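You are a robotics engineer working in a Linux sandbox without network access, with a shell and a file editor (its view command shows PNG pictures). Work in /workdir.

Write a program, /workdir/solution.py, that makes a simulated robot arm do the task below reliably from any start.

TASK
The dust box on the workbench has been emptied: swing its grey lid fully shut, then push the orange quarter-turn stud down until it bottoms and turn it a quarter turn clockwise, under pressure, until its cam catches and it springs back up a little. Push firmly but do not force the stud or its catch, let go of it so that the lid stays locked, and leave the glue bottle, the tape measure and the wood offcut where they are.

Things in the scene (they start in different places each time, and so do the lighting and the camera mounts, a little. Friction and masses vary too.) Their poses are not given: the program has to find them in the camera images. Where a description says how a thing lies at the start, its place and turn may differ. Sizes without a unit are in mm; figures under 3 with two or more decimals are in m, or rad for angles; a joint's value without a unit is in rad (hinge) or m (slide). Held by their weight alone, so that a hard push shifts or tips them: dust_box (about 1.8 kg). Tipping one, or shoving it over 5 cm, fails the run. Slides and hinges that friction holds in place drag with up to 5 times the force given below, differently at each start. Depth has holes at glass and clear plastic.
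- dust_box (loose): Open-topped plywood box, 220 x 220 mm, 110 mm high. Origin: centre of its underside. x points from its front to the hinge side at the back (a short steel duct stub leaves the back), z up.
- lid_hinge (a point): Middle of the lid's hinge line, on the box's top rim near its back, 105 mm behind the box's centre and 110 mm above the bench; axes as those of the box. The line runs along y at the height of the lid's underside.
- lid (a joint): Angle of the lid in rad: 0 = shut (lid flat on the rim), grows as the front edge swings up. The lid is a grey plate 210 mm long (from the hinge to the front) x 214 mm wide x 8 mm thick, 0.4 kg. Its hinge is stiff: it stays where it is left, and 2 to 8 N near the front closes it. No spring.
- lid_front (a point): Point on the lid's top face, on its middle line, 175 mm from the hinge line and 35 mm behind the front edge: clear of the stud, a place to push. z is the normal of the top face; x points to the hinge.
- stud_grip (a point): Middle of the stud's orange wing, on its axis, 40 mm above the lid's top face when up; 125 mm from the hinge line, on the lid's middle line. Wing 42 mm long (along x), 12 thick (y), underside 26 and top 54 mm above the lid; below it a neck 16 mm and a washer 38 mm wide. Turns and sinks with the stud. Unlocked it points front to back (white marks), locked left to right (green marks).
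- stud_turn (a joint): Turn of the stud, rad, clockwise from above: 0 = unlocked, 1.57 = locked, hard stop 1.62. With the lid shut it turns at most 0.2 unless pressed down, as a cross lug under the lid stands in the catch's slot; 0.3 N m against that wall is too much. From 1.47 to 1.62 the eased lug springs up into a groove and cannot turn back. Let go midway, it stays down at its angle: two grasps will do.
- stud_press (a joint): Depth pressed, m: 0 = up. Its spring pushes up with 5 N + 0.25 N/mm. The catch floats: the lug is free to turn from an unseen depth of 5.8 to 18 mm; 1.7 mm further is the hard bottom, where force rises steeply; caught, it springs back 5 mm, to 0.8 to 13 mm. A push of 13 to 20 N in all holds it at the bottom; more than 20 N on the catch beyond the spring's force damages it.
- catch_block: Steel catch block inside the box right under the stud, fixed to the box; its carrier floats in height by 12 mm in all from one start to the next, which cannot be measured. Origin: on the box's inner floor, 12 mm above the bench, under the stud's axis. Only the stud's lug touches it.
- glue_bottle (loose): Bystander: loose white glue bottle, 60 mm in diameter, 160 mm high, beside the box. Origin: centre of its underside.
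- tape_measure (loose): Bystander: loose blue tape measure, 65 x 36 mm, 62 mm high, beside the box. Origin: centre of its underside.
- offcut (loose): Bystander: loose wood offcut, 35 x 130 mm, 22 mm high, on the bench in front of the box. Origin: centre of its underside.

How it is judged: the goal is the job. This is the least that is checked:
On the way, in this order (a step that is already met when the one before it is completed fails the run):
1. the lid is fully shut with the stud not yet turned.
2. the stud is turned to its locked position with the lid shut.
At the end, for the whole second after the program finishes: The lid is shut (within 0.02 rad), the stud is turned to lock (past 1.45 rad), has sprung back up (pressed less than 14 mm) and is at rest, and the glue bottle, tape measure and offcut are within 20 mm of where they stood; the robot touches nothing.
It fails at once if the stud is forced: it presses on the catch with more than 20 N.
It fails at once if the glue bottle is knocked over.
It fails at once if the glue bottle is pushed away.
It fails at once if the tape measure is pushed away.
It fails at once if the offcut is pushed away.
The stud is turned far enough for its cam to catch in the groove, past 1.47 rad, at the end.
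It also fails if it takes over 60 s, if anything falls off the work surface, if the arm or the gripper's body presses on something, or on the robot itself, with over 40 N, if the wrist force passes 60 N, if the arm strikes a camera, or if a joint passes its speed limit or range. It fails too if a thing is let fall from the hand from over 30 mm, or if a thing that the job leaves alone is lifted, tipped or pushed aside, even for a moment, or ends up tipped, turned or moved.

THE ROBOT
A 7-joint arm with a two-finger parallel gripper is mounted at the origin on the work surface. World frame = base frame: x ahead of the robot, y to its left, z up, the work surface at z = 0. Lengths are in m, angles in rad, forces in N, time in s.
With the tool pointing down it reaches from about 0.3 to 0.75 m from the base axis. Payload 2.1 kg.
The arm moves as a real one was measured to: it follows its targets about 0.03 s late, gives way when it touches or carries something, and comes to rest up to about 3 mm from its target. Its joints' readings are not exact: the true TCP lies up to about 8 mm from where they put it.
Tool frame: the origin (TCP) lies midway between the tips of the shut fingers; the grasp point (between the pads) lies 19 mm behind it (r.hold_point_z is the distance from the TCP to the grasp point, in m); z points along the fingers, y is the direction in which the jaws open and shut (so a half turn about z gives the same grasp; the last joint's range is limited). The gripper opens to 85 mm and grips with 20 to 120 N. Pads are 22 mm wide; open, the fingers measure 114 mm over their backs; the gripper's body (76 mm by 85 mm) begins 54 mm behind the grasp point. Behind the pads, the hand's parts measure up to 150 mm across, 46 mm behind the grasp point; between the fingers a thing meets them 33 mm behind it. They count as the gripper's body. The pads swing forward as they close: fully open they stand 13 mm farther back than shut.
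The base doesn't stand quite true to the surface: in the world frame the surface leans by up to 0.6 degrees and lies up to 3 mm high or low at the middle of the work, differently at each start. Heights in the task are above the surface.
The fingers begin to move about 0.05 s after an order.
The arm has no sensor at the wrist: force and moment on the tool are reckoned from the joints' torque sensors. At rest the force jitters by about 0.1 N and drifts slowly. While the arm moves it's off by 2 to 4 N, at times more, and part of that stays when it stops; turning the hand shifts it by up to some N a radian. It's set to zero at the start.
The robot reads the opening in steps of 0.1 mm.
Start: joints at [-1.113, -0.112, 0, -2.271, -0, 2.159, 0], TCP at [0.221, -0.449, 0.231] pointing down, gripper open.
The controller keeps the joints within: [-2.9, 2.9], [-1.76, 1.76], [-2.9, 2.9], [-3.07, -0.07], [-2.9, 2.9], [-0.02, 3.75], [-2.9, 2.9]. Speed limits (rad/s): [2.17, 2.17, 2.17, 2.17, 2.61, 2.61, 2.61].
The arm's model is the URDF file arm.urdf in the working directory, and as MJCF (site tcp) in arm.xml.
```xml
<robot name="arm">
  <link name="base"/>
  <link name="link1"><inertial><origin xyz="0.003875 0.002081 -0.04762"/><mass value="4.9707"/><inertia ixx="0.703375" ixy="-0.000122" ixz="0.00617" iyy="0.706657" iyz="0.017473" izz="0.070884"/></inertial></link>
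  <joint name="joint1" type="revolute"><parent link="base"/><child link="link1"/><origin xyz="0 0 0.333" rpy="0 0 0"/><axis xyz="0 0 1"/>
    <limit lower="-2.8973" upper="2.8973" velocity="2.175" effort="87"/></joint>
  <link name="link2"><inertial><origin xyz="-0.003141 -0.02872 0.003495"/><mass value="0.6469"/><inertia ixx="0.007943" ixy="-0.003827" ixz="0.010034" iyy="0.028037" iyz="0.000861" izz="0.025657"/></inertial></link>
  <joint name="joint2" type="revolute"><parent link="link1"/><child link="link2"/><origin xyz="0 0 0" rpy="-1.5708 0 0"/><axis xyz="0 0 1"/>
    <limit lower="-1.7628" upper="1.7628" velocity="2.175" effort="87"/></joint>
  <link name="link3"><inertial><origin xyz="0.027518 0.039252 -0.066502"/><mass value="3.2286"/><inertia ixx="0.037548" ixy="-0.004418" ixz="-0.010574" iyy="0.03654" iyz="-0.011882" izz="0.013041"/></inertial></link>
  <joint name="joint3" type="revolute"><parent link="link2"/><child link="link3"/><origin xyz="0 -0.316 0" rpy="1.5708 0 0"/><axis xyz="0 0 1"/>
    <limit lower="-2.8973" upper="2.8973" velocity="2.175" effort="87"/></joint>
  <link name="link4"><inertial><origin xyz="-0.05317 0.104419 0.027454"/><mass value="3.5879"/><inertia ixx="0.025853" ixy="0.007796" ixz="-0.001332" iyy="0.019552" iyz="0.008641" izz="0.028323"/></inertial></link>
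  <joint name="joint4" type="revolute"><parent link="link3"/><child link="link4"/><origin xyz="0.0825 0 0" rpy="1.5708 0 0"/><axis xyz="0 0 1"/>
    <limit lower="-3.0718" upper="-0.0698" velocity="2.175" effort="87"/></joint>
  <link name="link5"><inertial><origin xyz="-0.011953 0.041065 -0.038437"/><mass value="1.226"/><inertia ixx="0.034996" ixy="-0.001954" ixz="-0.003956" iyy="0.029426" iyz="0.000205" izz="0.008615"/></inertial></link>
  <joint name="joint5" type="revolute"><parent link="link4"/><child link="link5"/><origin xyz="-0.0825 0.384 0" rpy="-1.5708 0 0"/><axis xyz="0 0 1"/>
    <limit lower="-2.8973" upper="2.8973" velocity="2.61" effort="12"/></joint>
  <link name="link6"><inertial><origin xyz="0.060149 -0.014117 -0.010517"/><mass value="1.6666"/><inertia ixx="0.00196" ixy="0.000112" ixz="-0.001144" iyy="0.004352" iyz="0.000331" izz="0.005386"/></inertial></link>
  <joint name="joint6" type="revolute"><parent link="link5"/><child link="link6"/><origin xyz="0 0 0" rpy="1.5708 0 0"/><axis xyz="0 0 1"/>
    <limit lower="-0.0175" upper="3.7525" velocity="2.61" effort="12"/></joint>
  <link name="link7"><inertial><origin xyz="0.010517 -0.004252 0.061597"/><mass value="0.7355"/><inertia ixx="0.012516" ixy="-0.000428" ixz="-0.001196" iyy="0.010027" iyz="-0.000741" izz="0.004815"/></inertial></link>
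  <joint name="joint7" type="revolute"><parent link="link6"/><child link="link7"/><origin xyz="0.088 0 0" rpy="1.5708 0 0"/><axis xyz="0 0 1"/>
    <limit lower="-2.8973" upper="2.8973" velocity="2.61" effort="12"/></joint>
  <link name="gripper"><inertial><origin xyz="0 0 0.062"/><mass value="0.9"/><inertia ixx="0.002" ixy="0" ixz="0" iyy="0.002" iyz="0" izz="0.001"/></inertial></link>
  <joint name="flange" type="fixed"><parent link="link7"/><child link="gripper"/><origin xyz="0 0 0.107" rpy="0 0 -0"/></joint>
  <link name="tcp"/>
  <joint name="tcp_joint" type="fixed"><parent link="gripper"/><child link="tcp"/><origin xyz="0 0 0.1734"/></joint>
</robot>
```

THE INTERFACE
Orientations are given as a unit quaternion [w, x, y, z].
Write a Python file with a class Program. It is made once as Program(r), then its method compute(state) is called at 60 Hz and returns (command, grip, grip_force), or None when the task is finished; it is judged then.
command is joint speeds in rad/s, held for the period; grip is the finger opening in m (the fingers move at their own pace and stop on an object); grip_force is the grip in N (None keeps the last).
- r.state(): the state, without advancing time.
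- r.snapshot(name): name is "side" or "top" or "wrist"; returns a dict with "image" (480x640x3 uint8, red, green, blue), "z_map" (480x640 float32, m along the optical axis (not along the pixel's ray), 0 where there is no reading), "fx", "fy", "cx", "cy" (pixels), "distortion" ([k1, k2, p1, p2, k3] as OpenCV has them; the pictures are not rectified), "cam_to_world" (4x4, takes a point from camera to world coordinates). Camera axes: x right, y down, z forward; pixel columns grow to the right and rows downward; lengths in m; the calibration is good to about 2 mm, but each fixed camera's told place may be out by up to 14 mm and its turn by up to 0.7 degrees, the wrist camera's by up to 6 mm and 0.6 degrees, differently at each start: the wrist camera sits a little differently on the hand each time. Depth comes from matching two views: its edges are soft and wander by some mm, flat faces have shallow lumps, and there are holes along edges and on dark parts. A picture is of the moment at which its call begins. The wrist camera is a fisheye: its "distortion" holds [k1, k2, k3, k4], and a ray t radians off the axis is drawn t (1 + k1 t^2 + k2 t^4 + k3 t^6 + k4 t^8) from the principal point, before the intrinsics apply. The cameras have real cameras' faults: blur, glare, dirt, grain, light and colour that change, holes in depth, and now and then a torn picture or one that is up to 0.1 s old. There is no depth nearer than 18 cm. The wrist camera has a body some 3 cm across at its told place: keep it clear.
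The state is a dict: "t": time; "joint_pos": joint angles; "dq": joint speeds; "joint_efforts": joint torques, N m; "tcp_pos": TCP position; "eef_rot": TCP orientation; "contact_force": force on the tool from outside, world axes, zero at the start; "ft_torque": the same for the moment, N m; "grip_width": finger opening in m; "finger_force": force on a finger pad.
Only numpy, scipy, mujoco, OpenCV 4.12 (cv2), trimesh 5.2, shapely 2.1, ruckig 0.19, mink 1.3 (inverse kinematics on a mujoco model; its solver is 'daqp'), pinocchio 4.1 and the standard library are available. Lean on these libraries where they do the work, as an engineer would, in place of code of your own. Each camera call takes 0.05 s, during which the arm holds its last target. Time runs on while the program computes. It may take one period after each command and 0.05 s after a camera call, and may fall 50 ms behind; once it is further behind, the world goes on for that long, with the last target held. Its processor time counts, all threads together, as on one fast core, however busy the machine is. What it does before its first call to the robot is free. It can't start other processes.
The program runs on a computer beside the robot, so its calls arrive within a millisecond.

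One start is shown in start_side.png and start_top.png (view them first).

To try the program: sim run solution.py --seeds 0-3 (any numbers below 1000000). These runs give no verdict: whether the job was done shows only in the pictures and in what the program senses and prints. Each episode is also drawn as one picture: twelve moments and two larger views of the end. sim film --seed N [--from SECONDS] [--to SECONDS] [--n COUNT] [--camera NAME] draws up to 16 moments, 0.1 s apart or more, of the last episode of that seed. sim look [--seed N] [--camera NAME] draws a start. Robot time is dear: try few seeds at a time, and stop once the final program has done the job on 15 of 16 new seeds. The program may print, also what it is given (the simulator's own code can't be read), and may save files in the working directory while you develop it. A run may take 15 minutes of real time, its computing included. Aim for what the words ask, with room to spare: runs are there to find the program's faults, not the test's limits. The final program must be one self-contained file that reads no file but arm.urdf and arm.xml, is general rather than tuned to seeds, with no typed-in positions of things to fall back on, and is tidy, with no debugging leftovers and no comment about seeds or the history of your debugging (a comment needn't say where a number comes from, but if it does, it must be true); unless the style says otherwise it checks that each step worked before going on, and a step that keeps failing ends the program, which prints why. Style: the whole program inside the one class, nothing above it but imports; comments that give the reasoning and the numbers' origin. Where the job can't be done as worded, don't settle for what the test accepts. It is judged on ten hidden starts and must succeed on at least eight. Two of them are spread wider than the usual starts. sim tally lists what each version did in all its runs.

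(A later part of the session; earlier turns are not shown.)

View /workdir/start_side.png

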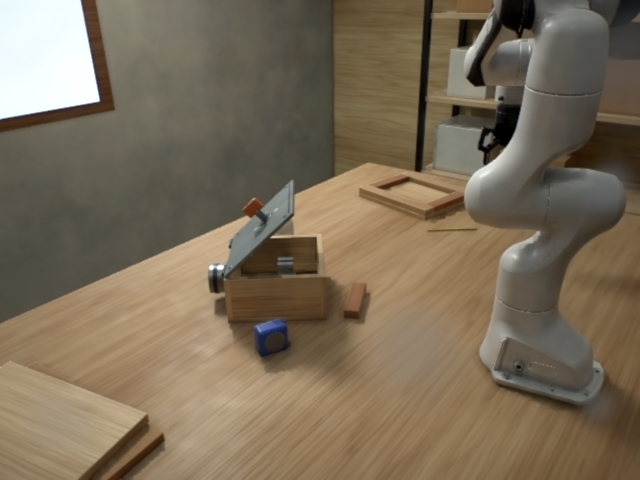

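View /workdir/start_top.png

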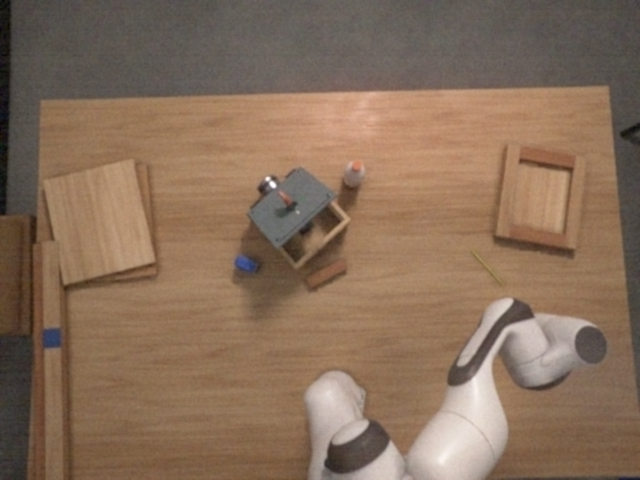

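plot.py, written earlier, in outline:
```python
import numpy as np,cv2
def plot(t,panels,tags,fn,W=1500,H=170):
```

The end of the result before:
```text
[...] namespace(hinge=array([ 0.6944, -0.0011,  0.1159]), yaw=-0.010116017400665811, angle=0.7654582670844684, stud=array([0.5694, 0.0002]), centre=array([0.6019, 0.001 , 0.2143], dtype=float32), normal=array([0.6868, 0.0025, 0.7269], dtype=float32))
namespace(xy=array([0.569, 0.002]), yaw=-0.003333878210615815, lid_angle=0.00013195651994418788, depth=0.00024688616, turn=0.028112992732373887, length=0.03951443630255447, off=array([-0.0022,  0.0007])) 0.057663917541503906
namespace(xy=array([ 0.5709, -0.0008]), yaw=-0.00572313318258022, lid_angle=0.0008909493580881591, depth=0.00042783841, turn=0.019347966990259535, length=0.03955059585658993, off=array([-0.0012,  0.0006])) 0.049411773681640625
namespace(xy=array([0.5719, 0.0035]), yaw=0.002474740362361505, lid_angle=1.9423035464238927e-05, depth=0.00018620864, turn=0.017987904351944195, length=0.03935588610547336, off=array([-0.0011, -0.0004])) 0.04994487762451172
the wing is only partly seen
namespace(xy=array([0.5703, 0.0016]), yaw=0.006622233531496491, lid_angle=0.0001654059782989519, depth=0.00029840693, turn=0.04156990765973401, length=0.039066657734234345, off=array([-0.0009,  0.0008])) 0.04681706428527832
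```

```bash
cd /workdir; cat solution.py devtail.py > dev.py; sim run dev.py --seeds 3-4; python -c "
import pickle
from plot import *
for f,o in (('742661','m1.png'),('777206','m2.png')):
    log,shots=pickle.load(open(f'data/r_{f}.pkl','rb'))
    ts=[l['t'] for l in log if 'lock' in l['tag']]
    show(log,o,ts[0]+2,ts[-1])
"
```

View /workdir/m1.png

View /workdir/m2.png

```text
seed 3: ran (37.99 s, 0.06 s of it while the program computed)
  peaks (forces smoothed over 0.04 s; joint_speed as a share of its limit): {'wrist_N': 16.08, 'joint_speed': 0.68}
  printed:
    lid seated: drag 4.1 N, pushed 12.4 N, -5.8 mm from where it was expected
    stud [array([ 0.4752, -0.128 ]), array([ 0.4749, -0.1305])] namespace(xy=array([ 0.4751, -0.1292]), yaw=0.28044647556723434, lid_angle=0.0009157048992411403, depth=6.0413033e-05, turn=0.07979787294575252, length=0.04036228408580858, off=array([-0.0011, -0.    ]))
    pressed 0.011459306538102537 9.943662825173671e-05 [-4.2022  1.6434 16.9189  0.3077  0.9453  0.073 ]
    rose 0.007145637803338101
    stud [array([ 0.4752, -0.1283]), array([ 0.4747, -0.1303])] namespace(xy=array([ 0.4749, -0.1293]), yaw=0.2811524129931873, lid_angle=0.0005903824011308251, depth=0.0043020546, turn=1.5384184078366523, length=0.040447433227619026, off=array([-0.0013,  0.0002]))
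    data/r_742661.pkl
seed 4: ran (39.19 s, 0.07 s of it while the program computed)
  peaks (forces smoothed over 0.04 s; joint_speed as a share of its limit): {'wrist_N': 18.77, 'joint_speed': 0.65}
  printed:
    lid seated: drag 1.3 N, pushed 9.3 N, +1.1 mm from where it was expected
    stud [array([0.5722, 0.0035]), array([ 0.5715, -0.0005])] namespace(xy=array([0.5718, 0.0015]), yaw=-0.0030808113280309524, lid_angle=0.0007967497192825207, depth=0.00038651004, turn=0.02789073116066665, length=0.039486387695998715, off=array([-0.0006,  0.0005]))
    pressed 0.015401468433108162 8.33732743426574e-05 [-3.097  -0.1184 17.1301 -0.0453  0.9469  0.0373]
    rose 0.007181161171144923
    stud [array([0.5719, 0.0038]), array([ 0.5712, -0.0006])] namespace(xy=array([0.5716, 0.0016]), yaw=-0.0029887325333413095, lid_angle=0.001037393217006958, depth=0.008409258, turn=1.5514353945371515, length=0.03951332839535934, off=array([-0.0008,  0.0005]))
    data/r_777206.pkl
seed 3 drawn, picture: /workdir/pics/film_12_3.png
seed 4 drawn, picture: /workdir/pics/film_12_4.png
2 run
```

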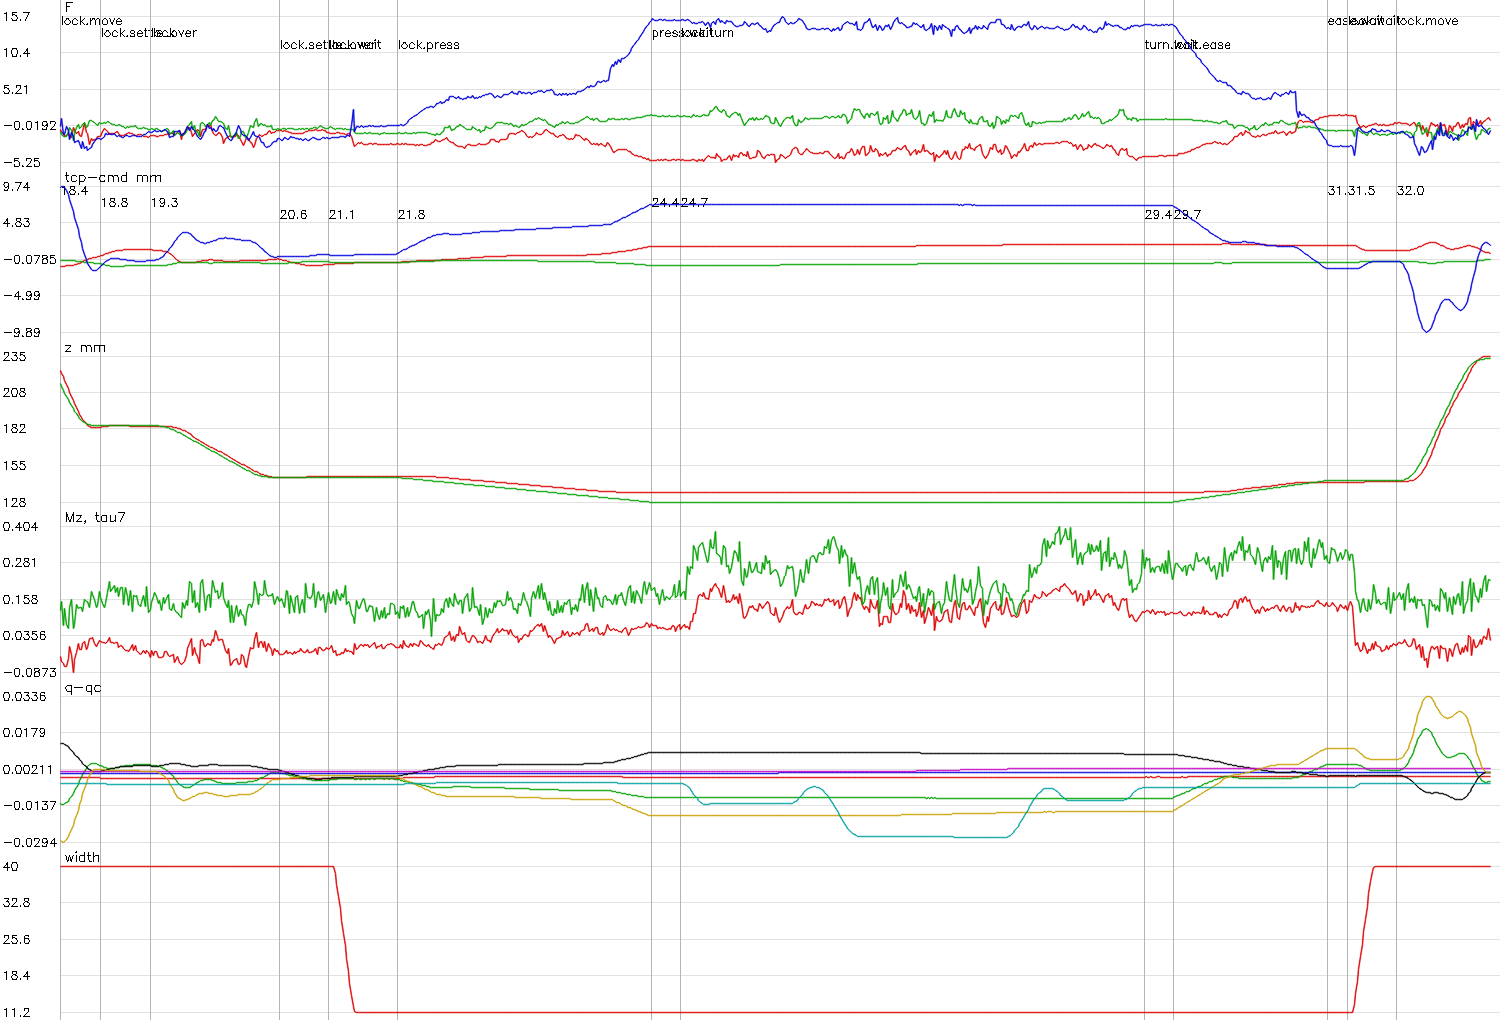

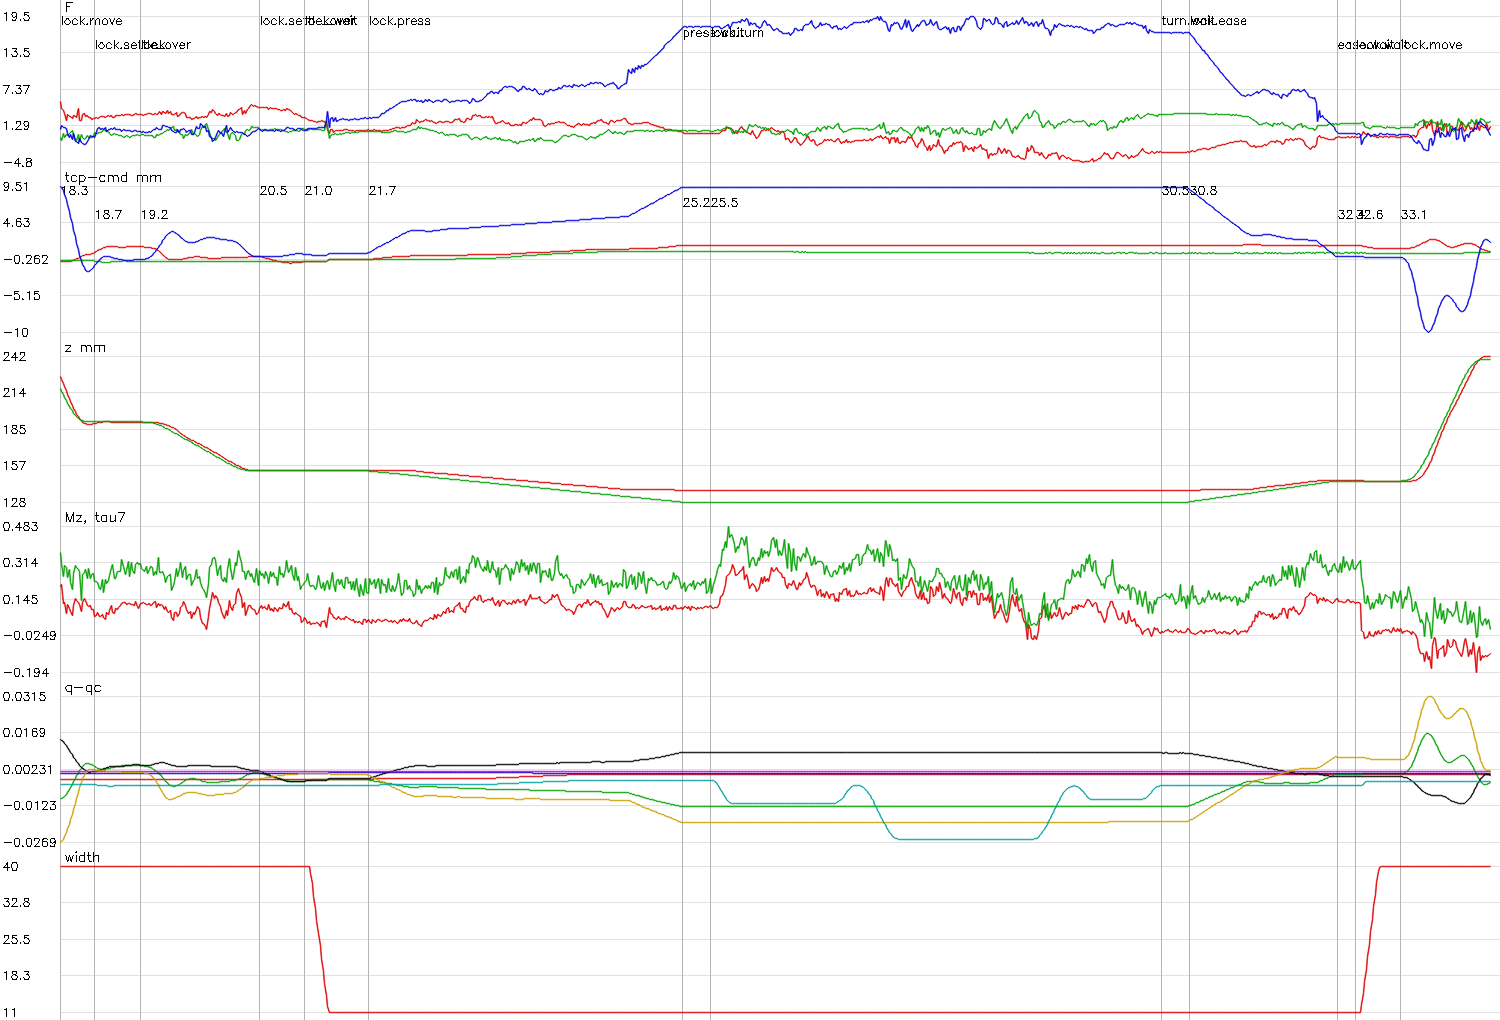

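```bash
cd /workdir; cat > solution.py <<'E'
from collections import deque
from types import SimpleNamespace

import cv2
import mink
import mujoco
import numpy as np
import ruckig
from scipy.spatial.transform import Rotation


class Program:
    """Shuts the dust box's lid, then presses and turns its quarter-turn stud until it catches.

    Things are found by their shape in depth, which depends far less on the light than colour
    does: roughly by a fixed camera, closely by the wrist camera. Heights come from touch.
    The hand always points down, so a pose is (x, y, z, yaw), and it stays over the box, which
    keeps it clear of the bystanders. The steps are generators that yield one joint-speed
    command per control period.
    """

    DT = 1 / 60
    UP = np.array([0.0, 0.0, 1.0])

    # Sizes from the task description, m.
    BOX_HEIGHT = 0.110
    LID_LENGTH, LID_WIDTH, LID_THICK = 0.210, 0.214, 0.008
    STUD_RADIUS = 0.125  # from the hinge line
    WING_LENGTH, WING_THICK, WING_TOP = 0.042, 0.012, 0.054
    PAD_WIDTH = 0.022
    OPEN = 0.085

    # Even an upright lid reaches only 0.32 m.
    TRAVEL_Z = 0.36
    # Fingertips above the shut lid when looking. The camera is 0.14 m behind them, so the
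    # wing's top is 0.20 m from it, beyond the 0.18 m within which there is no depth.
    HOVER = 0.115
    # Fingertips above the lid when gripping the raised stud: 26 mm of the wing's 28 are between
    # the pads, and the tips still clear the lid by 8 mm at the deepest bottom (19.7 mm).
    GRASP = 0.028
    # Jaws before and after the grip: 14 mm of play on each side of the wing.
    AJAR = 0.040
    # N; the middle of the 13 to 20 N that hold the stud down, some 10 N short of damage.
    PRESS = 16.5
    # N on the lid; five times the 8 N it may need plus a margin, and well under the wrist's 60.
    LID_FORCE_LIMIT = 45.0
    # s; a step takes up to about 20 s, so one begun later could overrun the 60 s allowed.
    LAST_START = 39.0

    class Failure(Exception):
        """A step did not work; the message says why."""

    def __init__(self, r):
        self.r = r
        cv2.setNumThreads(1)  # all threads' processor time is charged
        model = mujoco.MjModel.from_xml_path("arm.xml")
        self.config = mink.Configuration(model)  # the arm's target, not its measured state
        self.tool_task = mink.FrameTask("tcp", "site", position_cost=1.0, orientation_cost=0.5)
        # The spare freedom is spent on keeping joint 3 at zero, i.e. the elbow up.
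        self.elbow_task = mink.PostureTask(model, cost=[0, 0, 0.02, 0, 0, 0, 0])
        self.elbow_task.set_target(np.zeros(7))
        # About three quarters of the joints' speed limits.
        speeds = {f"joint{i}": 1.6 if i <= 4 else 2.0 for i in range(1, 8)}
        self.limits = [mink.ConfigurationLimit(model, min_distance_from_limits=0.03),
                       mink.VelocityLimit(model, speeds)]
        self.rng = np.random.default_rng(0)
        self.ray_cache = {}
        self.history = deque(maxlen=60)
        self.state = self.pose = None
        self.lid = self.lid_z = None  # latest sighting of the lid; TCP height on the shut lid
        # 50 N on pads 22 mm wide resists about 1 N m, ten times what turning the stud takes.
        self.grip, self.grip_force = self.OPEN, 50.0
        self.steps = self.job()

    def compute(self, state):
        self.state = state
        self.history.append(state)
        try:
            return next(self.steps), self.grip, self.grip_force
        except StopIteration:
            return None

    # ------------------------------------------------------------------ the job

    def job(self):
        self.config.update(np.array(self.state["joint_pos"]))
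        tool = self.config.get_transform_frame_to_world("tcp", "site")
        self.pose = np.r_[tool.translation(), tool.rotation().compute_yaw_radians()]
        try:
            for step in (self.find_box, self.shut_lid, self.lock_stud):
                yield from self.attempt(step)
            print("Done: the lid is shut and locked.")
        except self.Failure as failure:
            print("Stopped:", failure)

    def attempt(self, step, tries=3):
        """Runs a step, backing off and starting it afresh whenever one of its checks fails."""
        for _ in range(tries):
            if self.state["t"] > self.LAST_START:
                raise self.Failure(f"no time left for {step.__name__}")
            try:
                return (yield from step())
            except self.Failure as failure:
                print(f"{step.__name__} failed: {failure}")
                yield from self.back_off()
        raise self.Failure(f"{step.__name__} failed {tries} times")

    def back_off(self):
        """Takes the load off the hand, lets go and rises clear of the stud."""
        yield from self.move([*self.state["tcp_pos"], self.pose[3]], 0.03, guarded=False)
        if self.grip == 0.0:
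            self.grip = self.AJAR
            yield from self.wait(0.5)
        clear = self.TRAVEL_Z if self.lid_z is None else self.lid_z + self.HOVER
        yield from self.move([*self.pose[:2], clear, self.pose[3]], 0.2, guarded=False)

    def find_box(self):
        try:
            self.lid = self.look("top", self.find_lid)
        except self.Failure:
            self.lid = self.look("side", self.find_lid)
        yield from self.move([*self.pose[:2], self.TRAVEL_Z, self.pose[3]])

    # ------------------------------------------------------------------ the lid

    def shut_lid(self):
        # A fixed camera can be 25 mm out, more than the room between finger and stud, so look
        # again with the wrist camera. It sits on the robot's side of the hand: standing 40 mm
        # past the lid's middle shows it the top face. 0.68 m is a safe reach at this height.
        self.grip, self.lid_z = self.OPEN, None
        middle = self.LID_LENGTH / 2 * np.cos(self.lid.angle)
        xy = self.lid.hinge[:2] + self.heading(self.lid.yaw)[:2] * (0.04 - middle)
        xy *= min(1.0, 0.68 / np.linalg.norm(xy))
        self.lid = yield from self.look_from([*xy, self.TRAVEL_Z, self.hand_yaw(xy, self.lid.yaw)], self.find_lid)

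        yield from self.push_lid()

        yield from self.move([*self.pose[:2], self.lid_z + self.HOVER, self.pose[3]])
        self.grip = self.OPEN
        self.lid = yield from self.look_from([*self.lid.stud, *self.pose[2:]], self.find_lid)
        self.check_shut(self.lid.angle)

    def check_shut(self, angle):
        if angle > 0.012:  # 0.02 rad is allowed; lid against bench reads true to about 0.003
            raise self.Failure(f"the lid is {angle:.3f} rad open")

    def fingertips_on_lid(self, angle):
        """The pose at which the shut fingers' front edge touches the lid at this angle.

        At 188 mm from the hinge the fingers' back stays 20 mm from the wing's end. The touch
        point creeps towards the hinge as the lid falls, so that the pads' friction opposes
        the push's horizontal part, which would otherwise drag the loose box forwards.
        """
        back = self.heading(self.lid.yaw)
        along = np.sin(angle) * self.UP - np.cos(angle) * back
        normal = np.cos(angle) * self.UP + np.sin(angle) * back
        touch = self.lid.hinge + (0.188 + 0.008 * angle) * along + self.LID_THICK * normal
        return np.r_[touch + self.PAD_WIDTH / 2 * back, self.pose[3]]

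    def push_lid(self):
        """Follows the lid's arc down, then pushes straight down until it sits on the rim."""
        self.grip = 0.0
        # In rad: start some 23 mm off the lid and leave the arc some 15 mm above the rim.
        first, last = self.lid.angle + 0.12, 0.08
        start = self.fingertips_on_lid(first)
        yield from self.move([*start[:2], *self.pose[2:]])
        yield from self.move(start, 0.2)
        yield from self.wait(0.3)
        zero = self.wrench(10)
        for (angle,) in self.profile([first], [last], [0.3], [1.0]):
            yield self.servo(self.fingertips_on_lid(angle))
            if np.linalg.norm((self.wrench() - zero)[:3]) > self.LID_FORCE_LIMIT:
                raise self.Failure("the lid is blocked")

        # The hinge's drag varies, so the rim is known by the hand stalling (under 0.5 mm of
        # the 3 ordered in 15 periods) with 8 N more than the drag behind it.
        drag = (self.wrench(30) - zero)[2]
        expected = self.fingertips_on_lid(0.0)[2]
        while True:
            yield self.servo(self.pose - [0, 0, 0.012 * self.DT, 0])
            force = (self.wrench() - zero)[2]
            if force > self.LID_FORCE_LIMIT or (force > drag + 8 and self.sunk(15) < 0.0005):
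                break
            if self.state["tcp_pos"][2] < expected - 0.025:
                raise self.Failure("the fingers missed the lid")
        yield from self.wait(0.15)
        if self.state["tcp_pos"][2] > expected + 0.02:
            raise self.Failure("the fingers stopped short of the rim")
        self.lid_z = self.state["tcp_pos"][2]
        print(f"Lid pushed home with {force:.1f} N against a drag of {drag:.1f} N.")

    # ------------------------------------------------------------------ the stud

    def lock_stud(self):
        stud = yield from self.survey_stud()
        self.check_shut(stud.lid_angle)
        unlocked = self.hand_yaw(stud.xy, stud.lid_yaw)
        zero = yield from self.grip_wing(stud, unlocked)
        bottom = yield from self.press(zero, stud.depth)
        yield from self.turn(unlocked)
        yield from self.ease(zero)
        self.grip = self.AJAR
        yield from self.wait(0.5)
        yield from self.move([*self.pose[:2], self.lid_z + self.HOVER, self.pose[3]], 0.15)

        # From the hard bottom a caught stud rises 6.7 mm, one left midway only 1.7 mm. That
        # tells them apart more sharply than the wing's angle, which is seen to about 0.04 rad.
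        self.grip = self.OPEN
        stud = yield from self.look_from(self.pose, self.find_stud)
        rise = bottom - stud.depth
        print(f"Stud let go at {stud.turn:.2f} rad, {1e3 * rise:.1f} mm up from its bottom.")
        if stud.turn < 1.43 or rise < 0.004:
            raise self.Failure("the cam has not caught")
        self.check_shut(stud.lid_angle)

    def survey_stud(self):
        """Sights the stud twice, half a turn of the last joint apart.

        The camera's mounting error turns with the hand and cancels in the mean, which leaves
        the stud's place relative to the very axis that will turn it.
        """
        self.grip = self.OPEN
        xy = self.lid.stud
        azimuth = np.arctan2(xy[1], xy[0])
        joint7 = azimuth - self.hand_yaw(xy, self.lid.yaw) - np.pi / 2
        yaw = azimuth - np.clip(joint7, -2.75, 2.75 - np.pi)  # both views within joint 7's range
        sightings = []
        for hand in sorted([yaw, yaw - np.pi], key=lambda a: abs(a - self.pose[3])):
            pose = np.r_[xy, self.lid_z + self.HOVER, hand]
            try:
                sightings.append((yield from self.look_from(pose, self.find_stud)))
            except self.Failure:  # glare or dirt may hide the wing: shift it in the picture
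                pose += np.r_[0.03 * self.heading(hand)[:2], 0.02, 0]
                sightings.append((yield from self.look_from(pose, self.find_stud)))
        return self.combine(sightings, np.mean)

    def grip_wing(self, stud, unlocked):
        """Grips the wing at the angle it stands at; returns the wrench felt just before."""
        self.grip = self.AJAR
        yaw = unlocked - np.clip(stud.turn, 0.0, np.pi / 2)
        raised = self.lid_z - stud.depth
        yield from self.move([*stud.xy, self.lid_z + self.HOVER, yaw])
        yield from self.move([*stud.xy, raised + self.WING_TOP + 0.012, yaw], 0.15)
        yield from self.centre_over(stud.xy)
        zero = self.wrench(6)
        for pose in self.profile(self.pose, [*self.pose[:2], raised + self.GRASP, yaw], [0.04] * 4, [0.2] * 4):
            yield self.servo(pose)
            if (self.wrench() - zero)[2] > 10:
                raise self.Failure("the fingers met something on the way down to the wing")
        yield from self.centre_over(stud.xy)
        zero = self.wrench(10)
        self.grip = 0.0
        yield from self.wait(0.6)
        if abs(self.state["grip_width"] - self.WING_THICK) > 0.004:
            raise self.Failure(f"the jaws closed to {1e3 * self.state['grip_width']:.0f} mm, not on the wing")
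        return zero

    def press(self, zero, depth):
        """Pushes the stud to its hard bottom, from the given depth; returns the bottom's depth.

        The arm gives about 1 mm per 2.3 N (measured), so at 7 mm/s the force builds by only
        0.3 N a period at the bottom. Its give is not purely vertical, so it yields sideways,
        1 mm/s per N beyond the first, lest it bind the stud or shove the box.
        """
        top = self.state["tcp_pos"][2] + depth
        while (force := self.wrench() - zero)[2] < self.PRESS:
            side = force[:2] * (1 - 1 / max(1.0, np.linalg.norm(force[:2])))
            yield self.servo(self.pose + self.DT * np.r_[np.clip(0.001 * side, -0.004, 0.004), -0.007, 0])
            if top - self.state["tcp_pos"][2] > 0.024:  # the bottom lies at 7.5 to 19.7 mm
                raise self.Failure("the stud did not bottom, or the pads slid down it")
        yield from self.wait(0.3)
        bottom = top - self.state["tcp_pos"][2]
        # A stud still on its spring would have sunk about 1.4 mm in the push's last 0.2 s.
        if bottom < 0.006 or self.sunk(30) > 0.0007:
            raise self.Failure(f"the stud is not at its bottom at {1e3 * bottom:.1f} mm")
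        print(f"Stud bottomed at {1e3 * bottom:.1f} mm under {(self.wrench(10) - zero)[2]:.1f} N.")
        return bottom

    def turn(self, unlocked):
        """Turns the pressed stud a quarter turn clockwise, stopping early if it resists.

        Only the last joint moves. The rest hold their target, and with it the pressure, which
        is steadier than steering by a force reading that shifts as the hand turns.
        """
        # (end in rad, speed in rad/s, allowed rise of the moment in N m). Slow past the slot's
        # wall at 0.2 rad, where the allowance includes the stud's own drag of about 0.1 N m;
        # a looser allowance over the long stretch, as the reading drifts; slow again into the
        # groove, ending 0.05 rad short of the hard stop.
        for end, speed, allowed in ((0.3, 0.2, 0.3), (1.45, 0.7, 0.5), (np.pi / 2, 0.15, 0.3)):
            if unlocked - self.pose[3] >= end:
                continue
            zero = self.wrench(10)
            for (yaw,) in self.profile([self.pose[3]], [unlocked - end], [speed], [2.0]):
                yield self.servo([*self.pose[:3], yaw])
                if (self.wrench() - zero)[5] > allowed:
                    print(f"The stud resists at {unlocked - yaw:.2f} rad.")
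                    yield from self.move(self.pose + [0, 0, 0, 0.03], guarded=False)
                    return
        yield from self.wait(0.2)

    def ease(self, zero):
        """Lets the spring lift the stud, still gripped, without pulling on the catch.

        The spring pushes with over 5 N until the lug seats in the groove, 6.7 mm up.
        """
        ceiling = self.state["tcp_pos"][2] + 0.008
        while (self.wrench() - zero)[2] > 1.5 and self.pose[2] < ceiling:
            yield self.servo(self.pose + [0, 0, 0.010 * self.DT, 0])
        yield from self.wait(0.1)

    # ------------------------------------------------------------------ motion and touch

    @staticmethod
    def heading(yaw):
        return np.array([np.cos(yaw), np.sin(yaw), 0.0])

    @staticmethod
    def hand_yaw(xy, box_yaw):
        """Of the two hand yaws square to the box, the one that leaves room for the turn.

        With the elbow up, joint 7 = azimuth - yaw. It is kept within -1.95 to 1.19 rad, so
        that a quarter turn clockwise ends short of its limit of 2.9.
        """
        azimuth = np.arctan2(xy[1], xy[0])
        return azimuth - ((azimuth - box_yaw + 1.95) % np.pi - 1.95)

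    def servo(self, pose):
        """The joint speeds that carry the arm's target to this pose in one period."""
        self.pose = np.array(pose, float)
        down = mink.SO3.from_z_radians(self.pose[3]) @ mink.SO3.from_x_radians(np.pi)
        self.tool_task.set_target(mink.SE3.from_rotation_and_translation(down, self.pose[:3]))
        speeds = mink.solve_ik(self.config, [self.tool_task, self.elbow_task], self.DT, "daqp",
                               damping=1e-5, limits=self.limits)
        self.config.integrate_inplace(speeds, self.DT)
        return speeds

    def profile(self, start, goal, speed, acceleration):
        """A straight, jerk-limited path from rest to rest, one point per period."""
        request, path = ruckig.InputParameter(len(start)), ruckig.Trajectory(len(start))
        request.current_position, request.target_position = list(start), list(goal)
        request.max_velocity, request.max_acceleration = speed, acceleration
        request.max_jerk = [6 * a for a in acceleration]
        request.synchronization = ruckig.Synchronization.Phase
        ruckig.Ruckig(len(start)).calculate(request, path)
        for t in np.arange(self.DT, path.duration + self.DT, self.DT):
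            yield np.array(path.at_time(min(t, path.duration))[0])

    def move(self, goal, speed=0.35, guarded=True):
        """A straight move. Guarded, it stops at a force far above the reading's few N of error."""
        before = np.linalg.norm(self.wrench()[:3])
        for pose in self.profile(self.pose, goal, [speed] * 3 + [1.7], [0.8] * 3 + [4.0]):
            yield self.servo(pose)
            if guarded and np.linalg.norm(self.wrench()[:3]) > before + 20:
                raise self.Failure("the hand ran into something")
        if guarded and np.linalg.norm(self.state["tcp_pos"] - self.pose[:3]) > 0.02:
            raise self.Failure("the arm cannot reach its target")

    def wait(self, seconds):
        for _ in range(round(seconds / self.DT)):
            yield self.servo(self.pose)

    def centre_over(self, xy):
        """Works off, over half a second, the up to 3 mm by which the arm rests off its target."""
        for _ in range(30):
            error = xy - self.state["tcp_pos"][:2]
            yield self.servo(self.pose + np.r_[4 * self.DT * error, 0, 0])

    def wrench(self, periods=3):
        """Force and moment on the tool, averaged over the last periods."""
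        recent = list(self.history)[-periods:]
        return np.mean([np.r_[s["contact_force"], s["ft_torque"]] for s in recent], axis=0)

    def sunk(self, periods):
        """How far the TCP came down over the last periods."""
        return self.history[-1 - periods]["tcp_pos"][2] - self.state["tcp_pos"][2]

    # ------------------------------------------------------------------ vision

    def look_from(self, pose, find):
        yield from self.move(pose)
        yield from self.wait(0.35)  # the arm settles, and a picture may be 0.1 s old
        return self.look("wrist", find)

    def look(self, camera, find):
        """The median of three good sightings, which outvotes a torn picture."""
        sightings, reason = [], None
        for _ in range(8):
            try:
                sightings.append(find(self.view(camera)))
            except self.Failure as failure:
                reason = failure
            if len(sightings) == 3:
                return self.combine(sightings, np.median)
        raise self.Failure(f"{camera} camera: {reason}")

    @staticmethod
    def combine(sightings, average):
        return SimpleNamespace(**{key: average([vars(s)[key] for s in sightings], axis=0)
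                                  for key in vars(sightings[0])})

    def view(self, camera):
        """A picture as world rays and world points, NaN where there is no depth."""
        shot = self.r.snapshot(camera)
        depth = np.where(shot["z_map"] > 0, shot["z_map"], np.nan).astype(np.float32)
        if camera not in self.ray_cache:
            rows, cols = depth.shape
            matrix = np.array([[shot["fx"], 0, shot["cx"]], [0, shot["fy"], shot["cy"]], [0, 0, 1]])
            pixels = np.dstack(np.meshgrid(np.arange(cols), np.arange(rows))).astype(np.float32)
            undistort = cv2.fisheye.undistortPoints if camera == "wrist" else cv2.undistortPoints
            xy = undistort(pixels.reshape(-1, 1, 2), matrix, np.asarray(shot["distortion"], float))
            self.ray_cache[camera] = np.dstack([xy.reshape(rows, cols, 2), np.ones_like(depth)])
        to_world = np.asarray(shot["cam_to_world"], np.float32)
        eye, rays = to_world[:3, 3], cv2.transform(self.ray_cache[camera], to_world[:3, :3])
        # How far a flat face's points may stray; the fixed cameras are farther off and rougher.
        tolerance = 0.004 if camera == "wrist" else 0.006
        return SimpleNamespace(eye=eye, rays=rays, points=eye + rays * depth[..., None], tolerance=tolerance)

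    def fit_plane(self, points, tolerance):
        """The dominant plane as (point, upward normal): RANSAC, then least squares."""
        if len(points) < 300:
            raise self.Failure("too few depth readings")
        points = points[self.rng.integers(len(points), size=2500)].astype(float)
        a, b, c = points[:360].reshape(3, -1, 3)
        normals = np.cross(b - a, c - a)
        near = np.abs(points @ normals.T - np.sum(a * normals, axis=1)) < tolerance * np.linalg.norm(normals, axis=1)
        near = near[:, near.sum(axis=0).argmax()]
        for _ in range(3):
            centre = points[near].mean(axis=0)
            normal = np.linalg.eigh(np.cov(points[near].T))[1][:, 0]
            near = np.abs((points - centre) @ normal) < tolerance
        return centre.astype(np.float32), np.copysign(1, normal[2]) * normal.astype(np.float32)

    @staticmethod
    def blobs(mask, smallest=500):
        """The mask's connected patches of at least so many pixels, largest first."""
        _, labels, stats, _ = cv2.connectedComponentsWithStats(mask.astype(np.uint8))
        areas = stats[1:, cv2.CC_STAT_AREA]
        return (labels == k + 1 for k in np.argsort(-areas) if areas[k] >= smallest)

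    @staticmethod
    def on_plane(view, mask, centre, normal):
        """Where the masked pixels' rays meet a plane: their outline, free of depth noise."""
        rays = view.rays[mask]
        return view.eye + rays * (((centre - view.eye) @ normal) / (rays @ normal))[:, None]

    def find_lid(self, view):
        """The lid is the flat plate of its size whose back edge lies at the rim's height."""
        x, y, z = np.moveaxis(view.points, -1, 0)
        reach = np.hypot(x, y)
        area = (x > 0.1) & (reach > 0.2) & (reach < 0.95)  # ahead of the base, about within reach
        # Heights are taken from the bench as this picture shows it, which removes the
        # camera's error in height and tilt from them.
        bench, up = self.fit_plane(view.points[area & (np.abs(z) < 0.05)], view.tolerance)
        height = view.points @ up - bench @ up
        for blob in self.blobs(area & (height > self.BOX_HEIGHT - 0.01) & (height < 0.35)):
            centre, normal = self.fit_plane(view.points[blob], view.tolerance)
            face = blob & (np.abs(view.points @ normal - centre @ normal) < 1.5 * view.tolerance)
            # Fill the pinholes, then cut off the strips of rim that lie near the plane.
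            face = cv2.morphologyEx(face.astype(np.uint8), cv2.MORPH_CLOSE, np.ones((3, 3)))
            face = next(self.blobs(cv2.morphologyEx(face, cv2.MORPH_OPEN, np.ones((5, 5)))), None)
            if face is None:
                continue
            points = self.on_plane(view, face, centre, normal) - centre
            axes = Rotation.align_vectors(normal, self.UP)[0].as_matrix()
            edge = np.radians(cv2.minAreaRect((points @ axes[:, :2]).astype(np.float32))[2])
            # The outline gives the yaw to within quarter turns. An open lid slopes down to its
            # hinge, which settles that; later sightings follow the first.
            slope = normal - up
            hint = np.arctan2(slope[1], slope[0]) if self.lid is None else self.lid.yaw
            yaw = hint + (edge - hint + np.pi / 4) % (np.pi / 2) - np.pi / 4
            back, left = axes @ self.heading(yaw), axes @ self.heading(yaw + np.pi / 2)
            (front, rear), sides = (np.percentile(points @ axis, [0.2, 99.8]) for axis in (back, left))
            # Measured from the front edge, as knuckles and fingers confuse the rear one.
            hinge = centre + back * (front + self.LID_LENGTH) + left * sides.mean() - self.LID_THICK * normal
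            if (abs(np.ptp(sides) - self.LID_WIDTH) < 0.025 and abs(rear - front - self.LID_LENGTH) < 0.05
                    and abs((hinge - bench) @ up - self.BOX_HEIGHT) < 0.015):
                return SimpleNamespace(hinge=hinge, yaw=yaw, angle=np.arcsin(-back @ up), centre=centre, normal=normal,
                                       stud=(hinge - self.STUD_RADIUS * self.heading(yaw))[:2])
        raise self.Failure("no plate of the lid's size in sight")

    def find_stud(self, view):
        """The stud's place, turn and depth, from the wing's top face over the shut lid."""
        lid = self.find_lid(view)
        height = view.points @ lid.normal - lid.centre @ lid.normal
        # Even pressed right down, the wing's top stands 34 mm above the lid.
        wing = (np.linalg.norm(view.points[..., :2] - lid.stud, axis=-1) < 0.04) & (height > 0.025)
        if wing.sum() < 100:
            raise self.Failure("no wing in sight")
        # The highest points are the top face, the rest a flank.
        top = np.median(height[wing & (height > np.percentile(height[wing], 80) - 0.003)])
        face = wing & (np.abs(height - top) < 0.003)
        points = self.on_plane(view, face, lid.centre + top * lid.normal, lid.normal)[:, :2]
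        shape = cv2.moments(cv2.convexHull(1e3 * points.astype(np.float32)))  # in mm; spans holes
        direction = np.arctan2(2 * shape["mu11"], shape["mu20"] - shape["mu02"]) / 2
        length = np.ptp(points @ self.heading(direction)[:2])
        if abs(length - self.WING_LENGTH) > 0.007 or shape["m00"] < 0.5e6 * self.WING_LENGTH * self.WING_THICK:
            raise self.Failure("the wing is only partly seen")
        return SimpleNamespace(xy=np.array([shape["m10"], shape["m01"]]) / shape["m00"] / 1e3,
                               turn=(lid.yaw - direction + np.pi / 4) % np.pi - np.pi / 4,
                               depth=self.WING_TOP - top, lid_yaw=lid.yaw, lid_angle=lid.angle)
E
cat > off.py <<'E'
import pickle,numpy as np,time
from solution import Program
np.set_printoptions(precision=4,suppress=True,linewidth=200,legacy='1.25')
class R:
    def snapshot(s,n): return s.s
r=R();p=Program(r)
if __name__=='__main__':
  for i in range(1,9):
   for n in ('top','side'):
    r.s=pickle.load(open(f'data/s{i}.pkl','rb'))[n][0];t=time.time()
    try:l=p.find_lid(p.view(n));print(i,n,l.hinge,'%.3f %.3f'%(l.yaw,l.angle))
    except p.Failure as e:print(i,n,e)
E
python off.py
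```

```text
1 top [0.6097 0.3634 0.1048] 0.967 0.526
1 side [0.6129 0.3433 0.0991] 0.959 0.533
2 top [ 0.5391 -0.2368  0.1129] -0.835 0.663
2 side [ 0.5347 -0.2191  0.1008] -0.826 0.685
3 top [ 0.5938 -0.0996  0.116 ] 0.268 0.649
3 side no plate of the lid's size in sight
4 top [0.68   0.0034 0.0988] -0.016 0.781
4 side no plate of the lid's size in sight
5 top [0.5735 0.0714 0.108 ] -0.204 0.565
5 side no plate of the lid's size in sight
6 top [ 0.6008 -0.0402  0.1106] 0.076 0.447
6 side [ 0.5908 -0.0045  0.1228] 0.104 0.456
7 top [ 0.6693 -0.0774  0.1155] -0.791 0.712
7 side [ 0.6728 -0.0518  0.1072] -0.782 0.734
8 top [0.6257 0.0517 0.1177] -0.219 0.610
8 side no plate of the lid's size in sight
```

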